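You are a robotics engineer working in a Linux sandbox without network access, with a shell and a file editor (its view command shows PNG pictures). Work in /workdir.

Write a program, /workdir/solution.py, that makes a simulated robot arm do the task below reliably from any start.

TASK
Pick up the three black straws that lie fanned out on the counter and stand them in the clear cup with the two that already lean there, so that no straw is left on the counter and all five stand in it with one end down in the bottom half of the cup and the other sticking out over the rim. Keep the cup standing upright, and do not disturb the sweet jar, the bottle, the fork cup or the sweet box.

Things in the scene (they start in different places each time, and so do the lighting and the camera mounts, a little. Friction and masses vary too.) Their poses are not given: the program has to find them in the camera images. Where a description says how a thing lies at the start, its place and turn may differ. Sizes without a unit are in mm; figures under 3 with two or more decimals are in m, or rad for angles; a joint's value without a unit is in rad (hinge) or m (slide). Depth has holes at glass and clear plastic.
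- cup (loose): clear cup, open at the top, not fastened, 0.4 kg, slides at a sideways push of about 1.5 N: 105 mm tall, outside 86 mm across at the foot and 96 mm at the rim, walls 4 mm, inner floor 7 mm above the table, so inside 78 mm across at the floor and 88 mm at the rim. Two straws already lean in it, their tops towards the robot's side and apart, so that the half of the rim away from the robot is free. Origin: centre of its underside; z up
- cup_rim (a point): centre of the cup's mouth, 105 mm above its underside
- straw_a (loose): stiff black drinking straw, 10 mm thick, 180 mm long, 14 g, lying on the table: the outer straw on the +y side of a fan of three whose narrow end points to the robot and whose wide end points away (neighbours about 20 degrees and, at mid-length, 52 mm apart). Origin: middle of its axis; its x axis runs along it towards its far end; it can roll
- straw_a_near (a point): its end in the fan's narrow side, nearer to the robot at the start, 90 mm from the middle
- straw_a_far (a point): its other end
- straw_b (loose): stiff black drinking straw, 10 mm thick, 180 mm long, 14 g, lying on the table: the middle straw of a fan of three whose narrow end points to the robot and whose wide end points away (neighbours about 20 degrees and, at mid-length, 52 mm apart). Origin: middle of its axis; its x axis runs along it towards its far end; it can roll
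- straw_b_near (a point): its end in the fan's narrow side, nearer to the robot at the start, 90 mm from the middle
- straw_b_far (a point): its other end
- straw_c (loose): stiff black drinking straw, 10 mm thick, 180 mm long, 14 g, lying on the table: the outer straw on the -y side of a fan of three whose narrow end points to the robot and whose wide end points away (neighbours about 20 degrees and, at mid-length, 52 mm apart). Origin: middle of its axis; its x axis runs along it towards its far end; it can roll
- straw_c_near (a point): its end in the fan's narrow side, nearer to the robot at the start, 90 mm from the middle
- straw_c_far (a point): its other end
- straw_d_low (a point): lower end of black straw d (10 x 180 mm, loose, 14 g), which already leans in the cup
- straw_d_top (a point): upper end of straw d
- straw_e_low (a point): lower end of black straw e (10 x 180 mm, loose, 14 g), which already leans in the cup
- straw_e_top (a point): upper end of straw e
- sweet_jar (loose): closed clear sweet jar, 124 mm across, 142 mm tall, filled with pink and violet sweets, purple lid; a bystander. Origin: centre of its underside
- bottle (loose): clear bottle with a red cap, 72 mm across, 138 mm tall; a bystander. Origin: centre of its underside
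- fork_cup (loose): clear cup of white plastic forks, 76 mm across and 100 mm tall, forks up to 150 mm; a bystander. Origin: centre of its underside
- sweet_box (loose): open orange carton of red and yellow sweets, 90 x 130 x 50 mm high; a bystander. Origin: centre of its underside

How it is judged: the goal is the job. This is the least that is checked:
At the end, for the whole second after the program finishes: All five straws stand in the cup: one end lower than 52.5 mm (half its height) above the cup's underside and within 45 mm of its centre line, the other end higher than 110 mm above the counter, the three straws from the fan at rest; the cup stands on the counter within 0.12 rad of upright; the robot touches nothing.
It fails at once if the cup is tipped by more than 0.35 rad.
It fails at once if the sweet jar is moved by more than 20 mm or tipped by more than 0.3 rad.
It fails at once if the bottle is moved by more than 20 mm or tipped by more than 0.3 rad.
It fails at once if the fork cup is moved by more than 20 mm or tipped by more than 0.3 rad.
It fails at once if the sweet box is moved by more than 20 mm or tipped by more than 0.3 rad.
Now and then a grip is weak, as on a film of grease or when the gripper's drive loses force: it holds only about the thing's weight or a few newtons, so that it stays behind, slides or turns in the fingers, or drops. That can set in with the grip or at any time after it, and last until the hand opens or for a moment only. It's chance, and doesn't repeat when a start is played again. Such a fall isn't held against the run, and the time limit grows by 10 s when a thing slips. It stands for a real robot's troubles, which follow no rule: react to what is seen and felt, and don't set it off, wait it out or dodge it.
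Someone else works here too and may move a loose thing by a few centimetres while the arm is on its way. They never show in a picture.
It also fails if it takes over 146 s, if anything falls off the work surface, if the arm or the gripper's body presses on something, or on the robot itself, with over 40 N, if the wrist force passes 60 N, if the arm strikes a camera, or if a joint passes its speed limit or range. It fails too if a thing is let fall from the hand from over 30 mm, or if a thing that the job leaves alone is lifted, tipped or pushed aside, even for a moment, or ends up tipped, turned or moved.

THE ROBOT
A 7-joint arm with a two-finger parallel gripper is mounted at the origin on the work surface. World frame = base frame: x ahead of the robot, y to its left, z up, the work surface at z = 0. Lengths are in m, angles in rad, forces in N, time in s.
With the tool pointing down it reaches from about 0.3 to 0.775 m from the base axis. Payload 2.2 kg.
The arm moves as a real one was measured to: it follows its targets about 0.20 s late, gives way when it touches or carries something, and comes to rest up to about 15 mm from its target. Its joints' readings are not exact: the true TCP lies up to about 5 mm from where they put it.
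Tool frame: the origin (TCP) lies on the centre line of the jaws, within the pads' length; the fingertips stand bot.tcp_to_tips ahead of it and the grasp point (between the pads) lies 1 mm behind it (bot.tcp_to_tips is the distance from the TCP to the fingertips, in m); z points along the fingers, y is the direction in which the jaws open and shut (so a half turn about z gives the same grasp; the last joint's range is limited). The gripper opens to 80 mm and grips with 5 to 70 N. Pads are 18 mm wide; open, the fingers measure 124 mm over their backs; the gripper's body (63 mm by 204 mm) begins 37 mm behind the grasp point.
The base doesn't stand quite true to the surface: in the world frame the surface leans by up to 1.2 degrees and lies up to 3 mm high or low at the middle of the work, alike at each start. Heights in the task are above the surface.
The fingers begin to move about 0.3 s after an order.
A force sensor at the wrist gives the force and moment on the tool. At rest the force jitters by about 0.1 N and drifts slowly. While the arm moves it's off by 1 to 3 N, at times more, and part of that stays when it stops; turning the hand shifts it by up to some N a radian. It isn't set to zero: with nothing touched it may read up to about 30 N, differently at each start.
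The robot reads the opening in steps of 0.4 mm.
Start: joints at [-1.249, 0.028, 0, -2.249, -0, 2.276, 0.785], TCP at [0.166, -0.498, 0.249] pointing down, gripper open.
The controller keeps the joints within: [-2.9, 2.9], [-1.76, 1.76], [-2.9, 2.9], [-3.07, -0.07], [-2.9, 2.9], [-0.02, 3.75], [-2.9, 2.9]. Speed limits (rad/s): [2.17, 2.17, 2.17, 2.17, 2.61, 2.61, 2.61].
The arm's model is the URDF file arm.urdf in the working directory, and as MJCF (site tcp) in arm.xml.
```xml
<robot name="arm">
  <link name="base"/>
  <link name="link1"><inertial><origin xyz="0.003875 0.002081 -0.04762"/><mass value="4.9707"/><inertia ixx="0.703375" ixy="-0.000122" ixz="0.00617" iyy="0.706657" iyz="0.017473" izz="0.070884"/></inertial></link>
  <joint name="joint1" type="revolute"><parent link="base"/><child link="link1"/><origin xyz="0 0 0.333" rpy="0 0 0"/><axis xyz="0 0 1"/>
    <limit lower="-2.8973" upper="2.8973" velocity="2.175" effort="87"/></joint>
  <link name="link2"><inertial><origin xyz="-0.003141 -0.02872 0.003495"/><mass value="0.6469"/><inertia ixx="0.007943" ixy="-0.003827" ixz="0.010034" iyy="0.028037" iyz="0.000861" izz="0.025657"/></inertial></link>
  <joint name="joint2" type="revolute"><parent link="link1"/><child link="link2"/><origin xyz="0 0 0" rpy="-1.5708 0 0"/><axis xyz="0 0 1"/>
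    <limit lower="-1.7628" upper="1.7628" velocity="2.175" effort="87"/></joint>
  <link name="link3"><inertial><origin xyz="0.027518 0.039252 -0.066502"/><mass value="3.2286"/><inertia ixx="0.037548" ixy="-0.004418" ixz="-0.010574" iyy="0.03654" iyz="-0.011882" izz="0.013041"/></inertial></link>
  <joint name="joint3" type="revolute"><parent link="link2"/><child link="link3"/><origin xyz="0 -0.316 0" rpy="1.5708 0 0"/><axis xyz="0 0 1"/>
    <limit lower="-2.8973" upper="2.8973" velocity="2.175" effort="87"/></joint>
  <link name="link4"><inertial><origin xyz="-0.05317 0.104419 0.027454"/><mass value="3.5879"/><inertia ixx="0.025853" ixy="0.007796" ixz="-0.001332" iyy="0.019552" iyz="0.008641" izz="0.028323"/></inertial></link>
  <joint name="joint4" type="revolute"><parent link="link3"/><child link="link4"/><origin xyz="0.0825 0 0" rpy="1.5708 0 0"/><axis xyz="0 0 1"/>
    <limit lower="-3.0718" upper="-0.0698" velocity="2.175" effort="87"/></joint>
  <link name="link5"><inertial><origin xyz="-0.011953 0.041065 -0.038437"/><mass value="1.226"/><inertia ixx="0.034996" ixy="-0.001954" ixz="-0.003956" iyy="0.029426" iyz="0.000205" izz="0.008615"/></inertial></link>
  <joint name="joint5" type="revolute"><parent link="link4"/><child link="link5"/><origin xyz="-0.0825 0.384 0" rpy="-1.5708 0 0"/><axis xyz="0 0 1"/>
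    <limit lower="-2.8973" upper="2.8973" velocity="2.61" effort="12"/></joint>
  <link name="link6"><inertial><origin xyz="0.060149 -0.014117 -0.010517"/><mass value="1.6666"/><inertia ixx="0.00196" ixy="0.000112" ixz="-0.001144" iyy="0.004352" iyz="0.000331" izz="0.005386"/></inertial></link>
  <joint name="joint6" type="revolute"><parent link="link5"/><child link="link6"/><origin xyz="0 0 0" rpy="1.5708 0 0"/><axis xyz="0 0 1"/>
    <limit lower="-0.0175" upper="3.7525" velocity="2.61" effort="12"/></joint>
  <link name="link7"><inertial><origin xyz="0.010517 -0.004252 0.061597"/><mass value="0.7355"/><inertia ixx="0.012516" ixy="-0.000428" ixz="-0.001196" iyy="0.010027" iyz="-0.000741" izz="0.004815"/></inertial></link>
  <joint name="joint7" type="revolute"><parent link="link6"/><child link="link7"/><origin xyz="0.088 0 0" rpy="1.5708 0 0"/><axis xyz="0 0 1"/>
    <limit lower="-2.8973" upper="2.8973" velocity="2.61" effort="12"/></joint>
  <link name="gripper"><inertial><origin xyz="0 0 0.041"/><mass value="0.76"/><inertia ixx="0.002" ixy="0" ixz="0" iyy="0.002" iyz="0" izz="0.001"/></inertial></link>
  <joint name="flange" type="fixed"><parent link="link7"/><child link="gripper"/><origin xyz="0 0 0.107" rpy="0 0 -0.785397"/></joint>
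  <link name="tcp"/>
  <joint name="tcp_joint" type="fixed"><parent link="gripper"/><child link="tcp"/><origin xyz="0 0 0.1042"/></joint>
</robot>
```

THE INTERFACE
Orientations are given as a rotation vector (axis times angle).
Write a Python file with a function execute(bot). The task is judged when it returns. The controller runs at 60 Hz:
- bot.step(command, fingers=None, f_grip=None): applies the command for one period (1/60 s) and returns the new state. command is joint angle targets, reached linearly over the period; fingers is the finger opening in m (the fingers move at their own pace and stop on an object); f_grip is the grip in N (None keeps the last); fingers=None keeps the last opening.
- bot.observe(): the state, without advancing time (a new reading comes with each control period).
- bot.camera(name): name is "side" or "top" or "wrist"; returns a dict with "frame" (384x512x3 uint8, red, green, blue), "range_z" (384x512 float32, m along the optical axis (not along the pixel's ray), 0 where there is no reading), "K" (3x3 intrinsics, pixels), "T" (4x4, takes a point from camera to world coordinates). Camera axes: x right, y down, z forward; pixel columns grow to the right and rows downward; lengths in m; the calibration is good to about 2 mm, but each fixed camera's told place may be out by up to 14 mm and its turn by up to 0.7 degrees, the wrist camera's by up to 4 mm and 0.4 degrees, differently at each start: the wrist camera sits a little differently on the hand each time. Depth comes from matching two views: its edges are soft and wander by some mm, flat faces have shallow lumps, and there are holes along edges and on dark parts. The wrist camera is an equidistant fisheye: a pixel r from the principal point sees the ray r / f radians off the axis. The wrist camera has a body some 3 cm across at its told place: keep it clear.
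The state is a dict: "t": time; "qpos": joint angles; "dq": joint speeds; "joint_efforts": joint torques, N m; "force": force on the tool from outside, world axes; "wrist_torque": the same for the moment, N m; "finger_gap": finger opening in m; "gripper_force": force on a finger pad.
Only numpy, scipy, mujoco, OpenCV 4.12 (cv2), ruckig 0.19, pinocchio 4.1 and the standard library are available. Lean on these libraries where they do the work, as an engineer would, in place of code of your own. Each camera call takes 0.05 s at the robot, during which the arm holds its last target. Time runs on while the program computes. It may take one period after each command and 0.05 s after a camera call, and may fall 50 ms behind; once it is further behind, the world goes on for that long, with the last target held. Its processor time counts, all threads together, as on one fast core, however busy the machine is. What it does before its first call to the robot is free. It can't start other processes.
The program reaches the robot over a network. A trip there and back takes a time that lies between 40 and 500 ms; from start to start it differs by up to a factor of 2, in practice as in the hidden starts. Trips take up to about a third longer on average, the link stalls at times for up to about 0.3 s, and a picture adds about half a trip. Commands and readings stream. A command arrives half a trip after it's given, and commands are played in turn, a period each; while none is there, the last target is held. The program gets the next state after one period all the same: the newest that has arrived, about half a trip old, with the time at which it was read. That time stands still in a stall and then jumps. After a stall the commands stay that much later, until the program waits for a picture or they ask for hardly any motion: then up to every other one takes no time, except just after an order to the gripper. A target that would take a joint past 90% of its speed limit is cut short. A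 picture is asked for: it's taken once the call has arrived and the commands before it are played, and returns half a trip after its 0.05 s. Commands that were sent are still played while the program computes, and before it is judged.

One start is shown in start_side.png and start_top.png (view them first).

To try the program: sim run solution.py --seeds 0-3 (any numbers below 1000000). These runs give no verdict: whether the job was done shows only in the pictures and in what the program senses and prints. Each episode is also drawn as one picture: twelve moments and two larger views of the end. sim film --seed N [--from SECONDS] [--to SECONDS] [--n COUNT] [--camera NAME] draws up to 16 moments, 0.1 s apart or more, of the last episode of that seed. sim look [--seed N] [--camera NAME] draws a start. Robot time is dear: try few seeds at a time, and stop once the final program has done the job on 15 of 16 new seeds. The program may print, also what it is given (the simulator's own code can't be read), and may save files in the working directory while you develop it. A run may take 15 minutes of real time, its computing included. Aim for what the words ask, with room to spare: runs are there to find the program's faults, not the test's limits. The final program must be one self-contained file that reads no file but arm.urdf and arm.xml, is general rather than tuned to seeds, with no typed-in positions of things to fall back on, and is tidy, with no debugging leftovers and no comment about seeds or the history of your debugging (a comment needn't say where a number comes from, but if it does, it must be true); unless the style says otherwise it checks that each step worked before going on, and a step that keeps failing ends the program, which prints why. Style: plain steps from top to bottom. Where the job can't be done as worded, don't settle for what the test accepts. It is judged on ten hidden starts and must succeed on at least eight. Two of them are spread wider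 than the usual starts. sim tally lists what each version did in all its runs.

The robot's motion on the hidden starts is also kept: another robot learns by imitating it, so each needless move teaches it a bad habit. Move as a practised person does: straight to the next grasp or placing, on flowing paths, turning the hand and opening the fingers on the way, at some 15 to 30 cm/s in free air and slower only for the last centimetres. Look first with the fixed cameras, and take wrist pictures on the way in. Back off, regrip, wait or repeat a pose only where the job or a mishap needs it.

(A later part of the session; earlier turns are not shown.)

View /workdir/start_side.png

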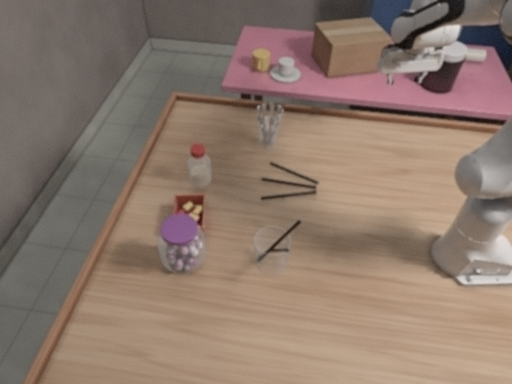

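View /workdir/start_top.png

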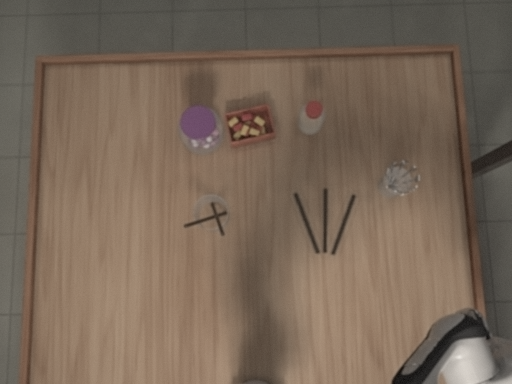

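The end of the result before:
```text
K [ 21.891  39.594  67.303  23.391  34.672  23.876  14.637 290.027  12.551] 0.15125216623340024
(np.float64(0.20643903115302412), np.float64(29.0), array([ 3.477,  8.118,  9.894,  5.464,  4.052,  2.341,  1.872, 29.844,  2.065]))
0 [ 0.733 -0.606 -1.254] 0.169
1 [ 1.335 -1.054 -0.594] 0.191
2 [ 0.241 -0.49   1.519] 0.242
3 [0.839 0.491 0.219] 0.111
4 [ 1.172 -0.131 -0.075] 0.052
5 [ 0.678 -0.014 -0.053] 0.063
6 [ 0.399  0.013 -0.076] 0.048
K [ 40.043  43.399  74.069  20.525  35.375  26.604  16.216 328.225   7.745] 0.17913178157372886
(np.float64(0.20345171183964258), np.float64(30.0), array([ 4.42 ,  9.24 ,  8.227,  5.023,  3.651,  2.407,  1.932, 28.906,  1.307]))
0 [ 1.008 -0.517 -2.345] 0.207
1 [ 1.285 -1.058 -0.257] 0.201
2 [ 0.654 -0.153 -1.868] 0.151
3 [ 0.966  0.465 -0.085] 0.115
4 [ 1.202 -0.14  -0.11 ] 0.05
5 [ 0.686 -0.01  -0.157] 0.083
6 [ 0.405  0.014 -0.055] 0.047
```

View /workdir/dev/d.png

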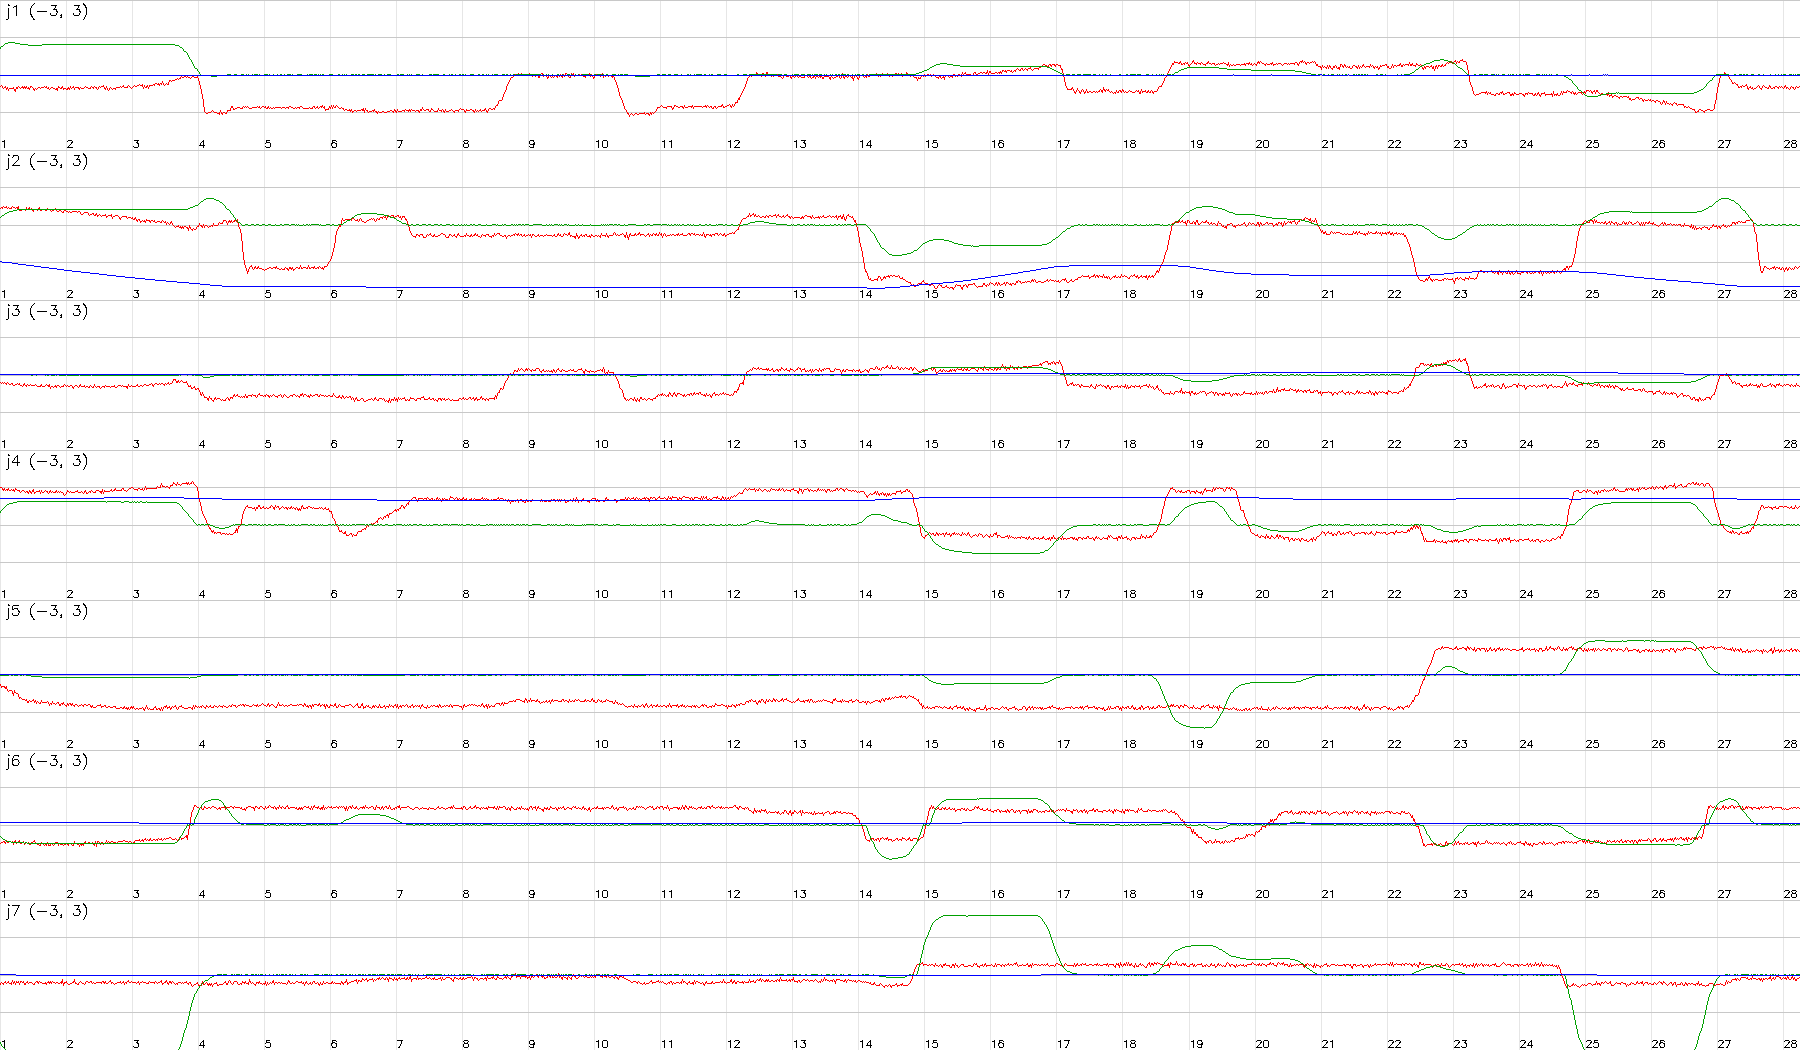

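```bash
cd /workdir; cat > dev/id3.py <<'E'
import sys; sys.path.insert(0,'dev')
from k import *; from plot import *
from scipy.signal import savgol_filter as sg
for f in sorted(glob.glob('data/e*')):
    log=pickle.load(open(f,'rb'))[0]
    c=np.array([l[0] for l in log]);G=lambda k:np.array([l[1][k] for l in log]);q=G('qpos');dq=G('dq');tau=G('joint_efforts')
    ddq=sg(dq,9,2,deriv=1,delta=1/60,axis=0)
    g=np.array([pin.computeGeneralizedGravity(M,D,a).copy() for a in q])
    rn=np.array([pin.rnea(M,D,a,b,cc).copy() for a,b,cc in zip(q,dq,ddq)])+ddq*[.17,.142,.112,.115,.0456,.042,.029]-g
    J=np.array([pin.computeFrameJacobian(M,D,a,F,pin.LOCAL_WORLD_ALIGNED).copy() for a in q])
    def cols(x):
        o=[]
        for j in range(7):
            a=np.zeros_like(x);a[:,j]=x[:,j];o.append(a)
        for sl in(slice(0,3),slice(3,6)): o.append(np.einsum('nij,nik,nk->nj',J[:,sl],J[:,sl],x))
        return np.stack(o,-1)
    m=np.abs(dq)>.012;m[:60]=False
    for Kx in ([40,30,50,25,35,25,10,400,15],[40,30,50,25,35,25,10,750,15],[45,40,60,21,35,26,15,300,10]):
      best=[]
      for k in np.arange(22,36,.5):
        cd=(np.roll(c,int(k),0)+np.roll(c,int(k+.5),0))/2
        b=cols(cd-q)@Kx-rn
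        A=np.concatenate([cols(dq),cols(np.sign(dq))[...,:7],cols(np.ones_like(dq))[...,:7]],-1)
        x=np.linalg.lstsq(A[m],b[m],rcond=None)[0];best.append((np.std(A[m]@x-b[m]),k,x,b-A[...,:9]@x[:9]))
      r,k,x,fr=min(best,key=lambda a:a[0]);print(Kx,round(r,3),k,'\n D',x[:9],'\n f',x[9:16],'\n b',x[16:])
      if Kx[7]==400: keep=fr
    n=np.arange(len(q))[60:]/60
    cv2.imwrite('dev/d.png',np.vstack([panel(n,[keep[60:,j],dq[60:,j]*3],(-3,3),'j%d'%(j+1),H=150) for j in range(7)]))
E
python dev/id3.py
```

```text
[40, 30, 50, 25, 35, 25, 10, 400, 15] 0.25 29.0 
 D [ 4.371  6.85   9.549  6.569  3.936  2.027  1.242 42.244  2.282] 
 f [0.897 1.149 0.368 0.904 1.246 0.816 0.343] 
 b [-0.588 -1.156 -0.354  0.532 -0.141 -0.01   0.005]
[40, 30, 50, 25, 35, 25, 10, 750, 15] 0.497 31.0 
 D [ 2.256  7.556 10.001  6.384  2.858  0.58   1.316 63.632  1.342] 
 f [0.975 1.288 0.242 1.336 1.204 0.879 0.388] 
 b [-0.851 -1.781 -0.606  0.901 -0.173  0.053 -0.08 ]
[45, 40, 60, 21, 35, 26, 15, 300, 10] 0.217 28.5 
 D [ 5.697  8.673 10.68   5.526  4.256  2.592  2.004 30.696  1.764] 
 f [0.949 1.269 0.493 0.815 1.235 0.747 0.397] 
 b [-0.499 -1.059 -0.26   0.417 -0.106 -0.026  0.047]
[40, 30, 50, 25, 35, 25, 10, 400, 15] 0.257 30.0 
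 D [ 1.419  7.083  1.337  6.489  3.695  1.538  1.01  37.955  2.373] 
 f [0.82  1.05  0.647 0.984 1.206 0.783 0.332] 
 b [-0.345 -1.15  -0.192  0.477 -0.149 -0.041  0.046]
[40, 30, 50, 25, 35, 25, 10, 750, 15] 0.569 32.0 
 D [-4.923  6.887 -8.782  6.773  2.11  -0.698  0.488 56.962  2.041] 
 f [1.074 1.239 0.888 1.363 1.468 0.841 0.369] 
 b [-0.564 -1.824 -0.272  0.84  -0.215 -0.004  0.05 ]
[45, 40, 60, 21, 35, 26, 15, 300, 10] 0.207 29.0 
 D [ 3.938  9.015  6.37   5.602  4.519  2.584  1.993 29.877  1.82 ] 
 f [0.848 1.22  0.632 0.862 1.008 0.708 0.352] 
 b [-0.29  -1.04  -0.121  0.372 -0.123 -0.055  0.059]
```

```bash
cd /workdir; cat > solution.py <<'E'
"""Stand the loose black straws in the clear cup.

Each straw is pinched near one end with the hand pitched along it, swung upright on the way to
the cup, slid down the freest line between the straws already there and let go at the floor.
A straw is kept as a pair of points, its two ends.
"""
from collections import deque, namedtuple

import cv2
import numpy as np
import pinocchio as pin
from scipy.optimize import least_squares

DT = 1 / 60
UP = np.array([0.0, 0.0, 1.0])

STRAW_LENGTH, STRAW_RADIUS, STRAW_COUNT = 0.180, 0.005, 5
CUP_HEIGHT, CUP_FLOOR, CUP_WALL = 0.105, 0.007, 0.004
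CUP_FOOT_RADIUS, CUP_RIM_RADIUS = 0.043, 0.048

PAD_HALF_WIDTH, PAD_TIP, PAD_TOP = 0.009, 0.008, -0.010   # tool frame
OPENING, GRIP = 0.036, 30.0
FREE_SPEED, NEAR_SPEED, LAST_SPEED = 0.28, 0.16, 0.06
MAX_FAILURES = 6


class Mishap(Exception):
    """A step did not work. Looking again and repeating it may help."""


def unit(v):
    return v / np.linalg.norm(v, axis=-1, keepdims=True)


def heading(angle):
    return np.stack([np.cos(angle), np.sin(angle), np.zeros_like(angle)], axis=-1)


def grid(radius, step):
    """Horizontal offsets that fill a disc."""
    ticks = np.arange(-round(radius / step), round(radius / step) + 1) * step
    points = np.array([(x, y, 0.0) for x in ticks for y in ticks])
    return points[np.linalg.norm(points, axis=1) <= radius]


def line_distance(points, origins, directions):
    """Distance of each point (columns) from each line (rows)."""
    along = directions @ points.T - np.sum(origins * directions, axis=1)[:, None]
    square = np.sum(points ** 2, axis=1) - 2 * origins @ points.T + np.sum(origins ** 2, axis=1)[:, None]
    return np.sqrt(np.maximum(square - along ** 2, 0))


def points_along(straws, count=19):
    return np.vstack([np.empty((0, 3))] + [np.linspace(*straw, count) for straw in straws])


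# ---------------------------------------------------------------- kinematics

MODEL = pin.buildModelFromUrdf("arm.urdf")
DATA = MODEL.createData()
TCP = MODEL.getFrameId("tcp")
JOINT_PACE = np.array([0.9, 0.9, 0.9, 1.0, 1.4, 1.4, 1.6])   # rad/s


def forward(q):
    pin.forwardKinematics(MODEL, DATA, q)
    pose = pin.updateFramePlacement(MODEL, DATA, TCP)
    return pose.translation.copy(), pose.rotation.copy()


def jacobian(q):
    return pin.computeFrameJacobian(MODEL, DATA, q, TCP, pin.LOCAL_WORLD_ALIGNED)


def inverse(pos, rot, q, margin):
    """Joint angles near q that put the tool at a pose, or None."""
    low, high = MODEL.lowerPositionLimit + margin, MODEL.upperPositionLimit - margin
    q = np.clip(q, low, high)
    for _ in range(40):
        now_pos, now_rot = forward(q)
        error = np.concatenate([pos - now_pos, pin.log3(rot @ now_rot.T)])
        if np.abs(error).max() < 2e-4:
            return q
        jac = jacobian(q)
        for _ in range(2):
            step = jac.T @ np.linalg.solve(jac @ jac.T + 3e-4 * np.eye(6), error)
            blocked = ((q <= low) & (step < 0)) | ((q >= high) & (step > 0))
            if not blocked.any():
                break
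            jac = jac * ~blocked
        q = np.clip(q + step * min(1, 0.4 / (np.abs(step).max() + 1e-9)), low, high)
    return None


def effort(q_from, q_to):
    """Rough duration of a joint move."""
    return np.linalg.norm((q_to - q_from) / JOINT_PACE)


def postures(pos, rot):
    """Elbow-up solutions for a pose, with the last joint turned one way or the other."""
    bearing = np.arctan2(pos[1], pos[0])
    spin = (bearing + np.pi / 4 - np.arctan2(rot[0, 1], -rot[1, 1]) + np.pi) % (2 * np.pi) - np.pi
    spins = [spin] + [spin - np.sign(spin) * 2 * np.pi] * int(abs(spin) > 2.0)
    found = [inverse(pos, rot, np.array([bearing, 0.3, 0, -2.1, 0, 2.4, s]), 0.14) for s in spins]
    return [q for q in found if q is not None and abs(q[2]) < 1.1]


def straight(q, pos, rot):
    """Joint waypoints that take the tool from q to a pose in a straight line, or None."""
    start_pos, start_rot = forward(q)
    turn = pin.log3(rot @ start_rot.T)
    count = 1 + int(max(np.linalg.norm(pos - start_pos) / 0.02, np.linalg.norm(turn) / 0.08))
    path = [q]
    for s in np.arange(1, count + 1) / count:
        q = inverse(start_pos + s * (pos - start_pos), pin.exp3(s * turn) @ start_rot, q, 0.07)
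        if q is None or np.abs(q - path[-1]).max() > 0.4:
            return None
        path.append(q)
    return path[1:]


def pitched(direction, pitch):
    """Tool rotation with the jaws across a direction and the fingers tilted towards it."""
    across = unit(np.cross(direction, UP))
    normal = np.cross(across, direction)
    z = np.sin(pitch) * direction - np.cos(pitch) * normal
    return np.column_stack([np.cross(across, z), across, z])


# ---------------------------------------------------------------- motion

class Arm:
    """Plays smooth paths, with the soft controller's lag and friction made up for."""

    # Spring, damper and friction of the arm, fitted to logged moves.
    STIFFNESS = np.diag([45, 40, 60, 21, 35, 26, 15])
    TOOL_STIFFNESS = np.diag([300] * 3 + [10] * 3)
    DAMPING = np.diag([5.5, 8.7, 8.0, 5.5, 4.2, 2.6, 2.0])
    TOOL_DAMPING = np.diag([30] * 3 + [1.8] * 3)
    FRICTION = np.array([0.8, 1.15, 0.5, 0.8, 1.1, 0.68, 0.35])
    BIAS = np.array([-0.4, -1.05, -0.2, 0.4, -0.12, 0.0, 0.03])
    SMOOTHING = np.hanning(33)[1:-1] / np.hanning(33).sum()

    def __init__(self, bot):
        self.bot = bot
        self.state = bot.observe()
        self.q = self.state["qpos"].copy()
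        self.recent = deque([self.q], maxlen=60)
        self.rub = np.zeros(7)
        self.bias = np.zeros(7)
        self.trim = np.zeros(7)
        self.opening, self.grip = None, GRIP

    @property
    def gap(self):
        return self.state["finger_gap"]

    def pose(self):
        return forward(self.state["qpos"])

    def tick(self, q, dq=np.zeros(7), ddq=np.zeros(7), learn=True):
        jac = jacobian(q)
        stiffness = self.STIFFNESS + jac.T @ self.TOOL_STIFFNESS @ jac
        damping = self.DAMPING + jac.T @ self.TOOL_DAMPING @ jac
        inertial = pin.rnea(MODEL, DATA, q, dq, ddq).copy() - pin.computeGeneralizedGravity(MODEL, DATA, q)
        self.rub = np.clip(self.rub + np.clip(dq * DT / 0.002, -0.25, 0.25), -1, 1)
        self.bias += 0.1 * (self.BIAS - self.bias)
        if learn:
            # Readings are late by an unknown time: compare with the nearest recent target.
            misses = np.array(self.recent) - self.state["qpos"]
            miss = misses[np.argmin(np.sum(misses @ stiffness * misses, axis=1))]
            self.trim = np.clip(self.trim + DT * np.clip(stiffness @ miss, -0.8, 0.8), -1.2, 1.2)
        torque = inertial + damping @ dq + self.FRICTION * self.rub + self.bias + self.trim
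        target = np.clip(q + np.linalg.solve(stiffness, torque),
                         MODEL.lowerPositionLimit + 0.02, MODEL.upperPositionLimit - 0.02)
        self.state = self.bot.step(target, self.opening, self.grip)
        self.q = q
        self.recent.append(q)

    def hold(self, seconds, until=lambda: False, learn=True):
        for _ in range(round(seconds / DT)):
            if until():
                return True
            self.tick(self.q, learn=learn)
        return until()

    def at_rest(self):
        """True once the readings show that the arm has arrived and stopped."""
        near = np.linalg.norm(self.pose()[0] - forward(self.q)[0]) < 0.02
        return near and np.abs(self.state["dq"]).max() < 0.015

    def move(self, *legs, stop_if=lambda: False):
        """Flow through legs of (joint waypoints, tool speed). False if stop_if cut it short."""
        knots, times = [self.q], [0.0]
        for waypoints, speed in legs:
            for q in waypoints:
                length = np.linalg.norm(forward(q)[0] - forward(knots[-1])[0])
                times.append(times[-1] + max(length / speed, np.max(np.abs(q - knots[-1]) / JOINT_PACE), 1e-4))
                knots.append(q)
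        width = len(self.SMOOTHING)
        clock = np.arange(-width * DT, times[-1] + (width + 1) * DT, DT)
        raw = np.column_stack([np.interp(clock, times, joint) for joint in np.transpose(knots)])
        i, end, finished = 1, len(raw) - width, True
        while i < end:
            if finished and stop_if():
                raw[i + width:] = raw[i + width - 1]
                end, finished = min(end, i + width + 1), False
            before, q, after = (self.SMOOTHING @ raw[k:k + width] for k in (i - 1, i, i + 1))
            self.tick(q, (after - before) / (2 * DT), (after - 2 * q + before) / DT ** 2)
            i += 1
        return finished

    def picture(self, name):
        shot = self.bot.camera(name)
        self.state = self.bot.observe()
        self.recent = deque([self.q], maxlen=self.recent.maxlen)
        return shot


# ---------------------------------------------------------------- seeing

class View:
    """A picture turned into world points, with their heights above the counter."""

    def __init__(self, shot, fisheye=False, shift=np.zeros(3)):
        k, pose, depth = shot["K"], shot["T"], shot["range_z"]
        rows, cols = np.indices(depth.shape, dtype=np.float32)
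        x, y = (cols - float(k[0, 2])) / float(k[0, 0]), (rows - float(k[1, 2])) / float(k[1, 1])
        if fisheye:
            angle = np.hypot(x, y) + 1e-6
            x, y = x * np.tan(angle) / angle, y * np.tan(angle) / angle
        self.eye = pose[:3, 3] + shift
        self.rays = np.dstack([x, y, np.ones_like(x)]) @ pose[:3, :3].T
        self.points = self.eye + self.rays * depth[..., None]
        self.valid = depth > 0

        sample = self.points[::6, ::6][self.valid[::6, ::6]]
        sample = sample[np.abs(sample[:, 2]) < 0.06]
        design = np.column_stack([sample[:, :2], np.ones(len(sample))])
        self.plane = np.array([0, 0, np.median(sample[:, 2])])
        for tolerance in (0.025, 0.012, 0.006, 0.004):
            flat = np.abs(design @ self.plane - sample[:, 2]) < tolerance
            self.plane = np.linalg.lstsq(design[flat], sample[flat, 2], rcond=None)[0]
        self.heights = self.height(self.points)

        red, green, blue = cv2.split(cv2.blur(shot["frame"], (3, 3) if fisheye else (1, 1)))
        value, least = cv2.max(cv2.max(red, green), blue), cv2.min(cv2.min(red, green), blue)
        size = 45 if fisheye else 11
        around = cv2.morphologyEx(cv2.blur(value, (3, 3)), cv2.MORPH_CLOSE, np.ones((size, size), np.uint8))
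        self.black = self.valid & (value < 0.68 * around) & (least > 0.5 * value)
        self.fisheye = fisheye

    def height(self, points):
        return points[..., 2] - points[..., :2] @ self.plane[:2] - self.plane[2]

    def on_counter(self, point):
        return point - self.height(point) * UP

    def straw_points(self, mask):
        """Masked points, pushed from the straws' skin to their axes and thinned evenly."""
        points = self.points[mask] + 0.8 * STRAW_RADIUS * self.fisheye * unit(self.rays[mask])
        cells = np.floor(points / 0.0025).astype(np.int64) @ [1 << 40, 1 << 20, 1]
        return points[np.unique(cells, return_index=True)[1]]


def fit_segments(points, shortest, tolerance=0.006, limit=12):
    """Straight runs in a point cloud, strongest first (RANSAC)."""
    rng = np.random.default_rng(0)
    segments = []
    for _ in range(limit):
        if len(points) < 20:
            break
        sample = points[rng.permutation(len(points))[:700]]
        first, second = sample[rng.integers(len(sample), size=(2, 400))]
        span = np.linalg.norm(second - first, axis=1)
        usable = (span > 0.02) & (span < STRAW_LENGTH)
        if not usable.any():
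            break
        origins, directions = first[usable], unit((second - first)[usable])
        fit = np.maximum(1 - (line_distance(sample, origins, directions) / tolerance) ** 2, 0)
        best = np.argmax(fit.sum(axis=1))
        centre, direction = origins[best], directions[best]
        for _ in range(3):
            distance = line_distance(points, centre[None], direction[None])[0]
            along = (points - centre) @ direction
            runs = np.sort(along[distance < tolerance])
            run = max(np.split(runs, 1 + np.flatnonzero(np.diff(runs) > 0.035)), key=len)
            within = (along >= run[0]) & (along <= run[-1])
            inliers = points[within & (distance < tolerance)]
            centre = inliers.mean(axis=0)
            direction = np.linalg.svd(inliers - centre, full_matrices=False)[2][0]
        ends = np.percentile((inliers - centre) @ direction, [0.5, 99.5])
        if len(inliers) >= 20 and ends[1] - ends[0] > shortest:
            segments.append(centre + ends[:, None] * direction)
        points = points[~(within & (distance < 1.6 * tolerance))]
    return segments


def find_cup(view, guess, search):
    """Centre of the cup's underside, from the outline of its hole in the depth picture, or None."""
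    holes = cv2.medianBlur((~view.valid).astype(np.uint8), 3)
    outlines = cv2.findContours(holes, cv2.RETR_EXTERNAL, cv2.CHAIN_APPROX_NONE)[0]
    cols, rows = np.vstack([np.empty((0, 1, 2), int)] + [o for o in outlines if len(o) > 25])[:, 0].T
    rays = view.rays[rows, cols]
    rays = rays[rays[:, 2] < -0.2]
    guess = view.on_counter(guess)
    levels = np.array([0, 0.5, 1])[:, None]
    radii = CUP_FOOT_RADIUS + levels * (CUP_RIM_RADIUS - CUP_FOOT_RADIUS)
    foot, rim = (view.eye[:2] + rays[:, :2] * (guess[2] + z - view.eye[2]) / rays[:, 2:] for z in (0, CUP_HEIGHT))
    near = np.flatnonzero(np.linalg.norm((foot + rim) / 2 - guess[:2], axis=1) < search + 0.11)
    if len(near) < 40:
        return None
    near = near[::1 + len(near) // 500]
    foot, run = foot[near], (rim - foot)[near]

    def outside(centre):
        """How far each outline ray passes outside the wall of a cup standing there."""
        offset = foot - centre[..., None, :2]
        level = np.clip(-np.sum(offset * run, axis=-1) / (np.sum(run ** 2, axis=-1) + 1e-9), 0, 1)
        radius = CUP_FOOT_RADIUS + level * (CUP_RIM_RADIUS - CUP_FOOT_RADIUS)
        return np.linalg.norm(offset + level[..., None] * run, axis=-1) - radius

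    centres = guess + grid(search, 0.005)
    centre = centres[np.argmax(np.sum(np.exp(-(outside(centres) / 0.004) ** 2), axis=1))]
    centre = least_squares(outside, centre[:2], loss="arctan", f_scale=0.003, x_scale=0.01).x
    touching = np.abs(outside(centre)) < 0.003
    bearing = np.arctan2(*(foot + run / 2 - centre)[touching].T)
    if len(np.unique(np.floor(bearing / (np.pi / 8)))) < 8:
        return None
    return view.on_counter(np.append(centre, 0))


def stands_in(straw, cup):
    low, top = straw[np.argsort(straw[:, 2])]
    direction = unit(top - low)
    if direction[2] < 0.6:
        return False
    middle = low + direction * (cup[2] + 0.6 * CUP_HEIGHT - low[2]) / direction[2]
    return np.linalg.norm((middle - cup)[:2]) < CUP_RIM_RADIUS


def find_standing(view, cup, ignore=False):
    """The straws in the cup, each as (low end, top end)."""
    near = np.linalg.norm(view.points[..., :2] - cup[:2], axis=-1) < 0.095
    mask = view.black & near & (view.heights > 0.015) & (view.heights < 0.195) & ~np.asarray(ignore)
    standing = []
    for segment in fit_segments(view.straw_points(mask), shortest=0.03, limit=7):
        if stands_in(segment, cup):
            low, top = segment[np.argsort(segment[:, 2])]
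            direction = unit(top - low)
            low = low + direction * (cup[2] + CUP_FLOOR + 0.003 - low[2]) / direction[2]
            standing.append(np.array([low, low + direction * max(STRAW_LENGTH, np.linalg.norm(top - low))]))
    return standing


def find_loose(view, cup, shortest, ignore=False):
    """The straws within reach that do not stand in the cup."""
    reach = np.linalg.norm(view.points[..., :2], axis=-1)
    lowest = 0.004 if view.fisheye else -0.01
    mask = view.black & (view.heights > lowest) & (view.heights < 0.13) & (reach > 0.2) & (reach < 0.87)
    loose = []
    for straw in fit_segments(view.straw_points(mask & ~np.asarray(ignore)), shortest):
        if np.linalg.norm(straw[1] - straw[0]) < STRAW_LENGTH + 0.02 and not stands_in(straw, cup):
            loose.append(straw)
    return loose
E
cat > dev/v.py <<'E'
import sys; sys.path.insert(0,'.')
import pickle,glob,time
from solution import *
np.set_printoptions(precision=4,suppress=True,linewidth=170)
def proj(shot,P,fish):
    T=shot['T'];K=shot['K'];c=(P-T[:3,3])@T[:3,:3];xy=c[:,:2]/c[:,2:]
    if fish: r=np.linalg.norm(c[:,:2],axis=1,keepdims=True);xy=c[:,:2]/r*np.arctan2(r,c[:,2:])
    return xy*K[0,0]+K[:2,2]
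def draw(shot,v,straws,cup,S=2):
    im=shot['frame'][:,:,::-1].copy();im[v.black]=im[v.black]//2+np.array([90,0,0],'u1');im=cv2.resize(im,None,fx=S,fy=S)
    pl=lambda P,c:cv2.polylines(im,[((proj(shot,P,v.fisheye)+.5)*S).astype('i4')],False,c)
    for s in straws: pl(np.linspace(*s,20),(0,255,0))
    if cup is not None:
        a=np.linspace(0,6.3,40);pl(cup+.043*heading(a),(0,0,255));pl(cup+.048*heading(a)+.105*UP,(0,0,255))
    return im
if __name__=='__main__':
  ims=[]
  for f in sorted(glob.glob('data/g*.pkl')):
    d=pickle.load(open(f,'rb'));t=time.time()
    v=View(d['top']);t1=time.time()
    P=v.points[v.black&(v.heights>.07)&(v.heights<.19)];g=np.median(P,0)
    cup=find_cup(v,g,.08);t2=time.time();st=find_standing(v,cup);lo=find_loose(v,cup,.15)
    print(len(P),cup,len(st),[np.linalg.norm(s[1]-s[0]).round(3) for s in lo],t1-t,t2-t1,time.time()-t2)
    v2=View(d['side']);c2=find_cup(v2,cup,.06);l2=find_loose(v2,cup,.15);print('   ',c2,[np.linalg.norm(s[1]-s[0]).round(3) for s in l2],len(find_standing(v2,cup)))
    ims.append(draw(d['top'],v,st+lo,cup)[100:600])
    w=View(d['wrist'],True);p,R=forward(d['s']['qpos']);P=(w.points[w.valid]-p)@R;g=d['s']['finger_gap']/2
    P=P[(np.abs(P[:,0])<.015)&(P[:,2]>-.015)&(P[:,2]<.005)&(np.abs(np.abs(P[:,1])-g-.004)<.012)]
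    y=(np.percentile(P[P[:,1]>0,1],10)+np.percentile(P[P[:,1]<0,1],90))/2
    P=P[np.abs(np.abs(P[:,1]-y)-g-.004)<.002]
    print('     pad',np.array([np.percentile(P[:,0],85),y,np.percentile(P[:,2],20)])*1000)
  cv2.imwrite('dev/d.png',np.vstack([np.hstack(ims[i:i+2]) for i in (0,2,4,6)]))
  ims=[]
  for f in sorted(glob.glob('data/e*.pkl')):
    log,shots,top=pickle.load(open(f,'rb'));v=View(top);P=v.points[v.black&(v.heights>.07)&(v.heights<.19)];cup=find_cup(v,np.median(P,0),.08);print(cup,np.array(find_loose(v,cup,.15)).mean(1))
    s=shots[0][0];v=View(s,True);lo=find_loose(v,cup,.08);ims.append(draw(s,v,lo,None));print(np.array(lo).mean(1),[(np.linalg.norm(s[1]-s[0]).round(3),v.height(s)) for s in lo])
    for i in(2,4):
        s=shots[i][0];v=View(s,True);c=find_cup(v,cup,.06);st=find_standing(v,c);print(c,(np.array(st)-c).reshape(-1,6));ims.append(draw(s,v,st,c))
  cv2.imwrite('dev/e.png',cv2.resize(np.vstack([np.hstack(ims[:3]),np.hstack(ims[3:])]),None,fx=.66,fy=.66,interpolation=cv2.INTER_AREA))
E
OMP_NUM_THREADS=1 python dev/v.py
```

View /workdir/dev/d.png

View /workdir/dev/e.png

```text
65 [ 0.6288 -0.1215  0.0004] 2 [np.float64(0.176), np.float64(0.174), np.float64(0.175)] 0.5372624397277832 0.44089317321777344 0.05960440635681152
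    [ 0.6202 -0.1204 -0.018 ] [np.float64(0.174), np.float64(0.174), np.float64(0.174)] 1
     pad [  7.5309   2.4614 -11.3297]
82 [ 0.4327 -0.296   0.0011] 2 [np.float64(0.174), np.float64(0.175), np.float64(0.174), np.float64(0.166)] 0.5782492160797119 0.17412853240966797 0.07753539085388184
    [ 0.4414 -0.2914 -0.0179] [np.float64(0.173), np.float64(0.174), np.float64(0.175)] 1
     pad [ 5.945   1.3829 -8.9698]
53 [ 0.4651  0.2281 -0.0022] 3 [np.float64(0.179), np.float64(0.176), np.float64(0.178)] 0.022955894470214844 0.042886972427368164 0.07239842414855957
    [0.4683 0.2403 0.0009] [np.float64(0.173), np.float64(0.17), np.float64(0.175)] 2
     pad [  9.5721   1.3453 -11.3365]
71 [ 0.5974  0.2578 -0.0055] 2 [np.float64(0.175), np.float64(0.17), np.float64(0.176)] 0.023490190505981445 0.4085655212402344 0.07338094711303711
    [ 0.6074  0.234  -0.0063] [np.float64(0.173), np.float64(0.175), np.float64(0.176)] 2
     pad [  7.5831  -1.6714 -10.1202]
67 [ 0.5239 -0.1132 -0.0138] 2 [np.float64(0.178), np.float64(0.175), np.float64(0.175)] 0.11154627799987793 0.037343740463256836 0.061014652252197266
    [ 0.5369 -0.1177 -0.0171] [np.float64(0.178), np.float64(0.175), np.float64(0.173)] 1
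     pad [ 9.8094  1.0595 -6.5254]
70 [ 0.4856  0.0945 -0.0079] 2 [np.float64(0.177), np.float64(0.176), np.float64(0.177)] 0.12203025817871094 0.036423444747924805 0.06650733947753906
    [ 0.4899  0.1039 -0.0013] [np.float64(0.172), np.float64(0.171)] 3
     pad [  9.0107  -0.0248 -10.1841]
74 [ 0.5638 -0.1509  0.0034] 2 [np.float64(0.176), np.float64(0.173), np.float64(0.172)] 0.015501022338867188 0.024067401885986328 0.04277849197387695
    [ 0.5702 -0.1368  0.0011] [np.float64(0.176), np.float64(0.175), np.float64(0.174)] 2
     pad [  8.9129   2.4212 -12.1776]
61 [ 0.5954  0.1136 -0.0066] 2 [np.float64(0.175), np.float64(0.177), np.float64(0.173)] 0.020825624465942383 0.04076743125915527 0.0729832649230957
    [ 0.5978  0.1188 -0.0028] [np.float64(0.171), np.float64(0.173), np.float64(0.175)] 3
     pad [11.6558  2.1439 -7.5546]
[ 0.6288 -0.1215  0.0004] [[0.5035 0.2676 0.011 ]
 [0.501  0.2128 0.0095]
 [0.478  0.1664 0.0091]]
[[0.4967 0.2116 0.0018]
 [0.4777 0.1641 0.0017]
 [0.4828 0.2608 0.0012]
 [0.5709 0.2004 0.059 ]
 [0.5808 0.2615 0.0787]] [(np.float64(0.179), array([0.0049, 0.0042])), (np.float64(0.182), array([0.005 , 0.0043])), (np.float64(0.148), array([0.0049, 0.0043])), (np.float64(0.089), array([0.1033, 0.0171])), (np.float64(0.096), array([0.1254, 0.0348]))]
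[ 0.6309 -0.1281 -0.0003] [[ 0.0007 -0.0365  0.01   -0.0295  0.0689  0.1528]
 [ 0.0388 -0.0013  0.01   -0.0689 -0.0184  0.1532]
 [ 0.0133 -0.0278  0.01   -0.03    0.0805  0.1472]]
[ 0.6284 -0.1185 -0.0004] [[-0.0001 -0.0385  0.01   -0.0298  0.0659  0.1535]
 [ 0.0368  0.0013  0.01   -0.0704 -0.0225  0.1526]
 [ 0.0221 -0.0131  0.01   -0.0787 -0.0352  0.1574]]
[ 0.5974  0.2578 -0.0055] [[ 0.5559 -0.0957 -0.0054]
 [ 0.5623  0.0095 -0.003 ]
 [ 0.5706 -0.0448 -0.0054]]
[[ 0.5725 -0.1254 -0.0003]
 [ 0.5813 -0.0182 -0.0014]
 [ 0.5707 -0.0711 -0.0009]
 [ 0.6381 -0.0711  0.0558]] [(np.float64(0.184), array([0.005 , 0.0046])), (np.float64(0.182), array([0.0046, 0.0041])), (np.float64(0.152), array([0.0049, 0.0042])), (np.float64(0.098), array([0.1081, 0.0123]))]
[0.6166 0.2347 0.0011] [[ 0.0085  0.0354  0.01    0.0073 -0.0726  0.154 ]
 [ 0.0409 -0.003   0.01   -0.0709 -0.0141  0.1525]
 [ 0.0275  0.0132  0.01    0.0154 -0.0849  0.1605]]
[0.6142 0.2399 0.0008] [[ 0.0089  0.0348  0.01    0.0085 -0.0746  0.153 ]
 [ 0.0374 -0.0022  0.01   -0.0719 -0.0164  0.1523]]
```

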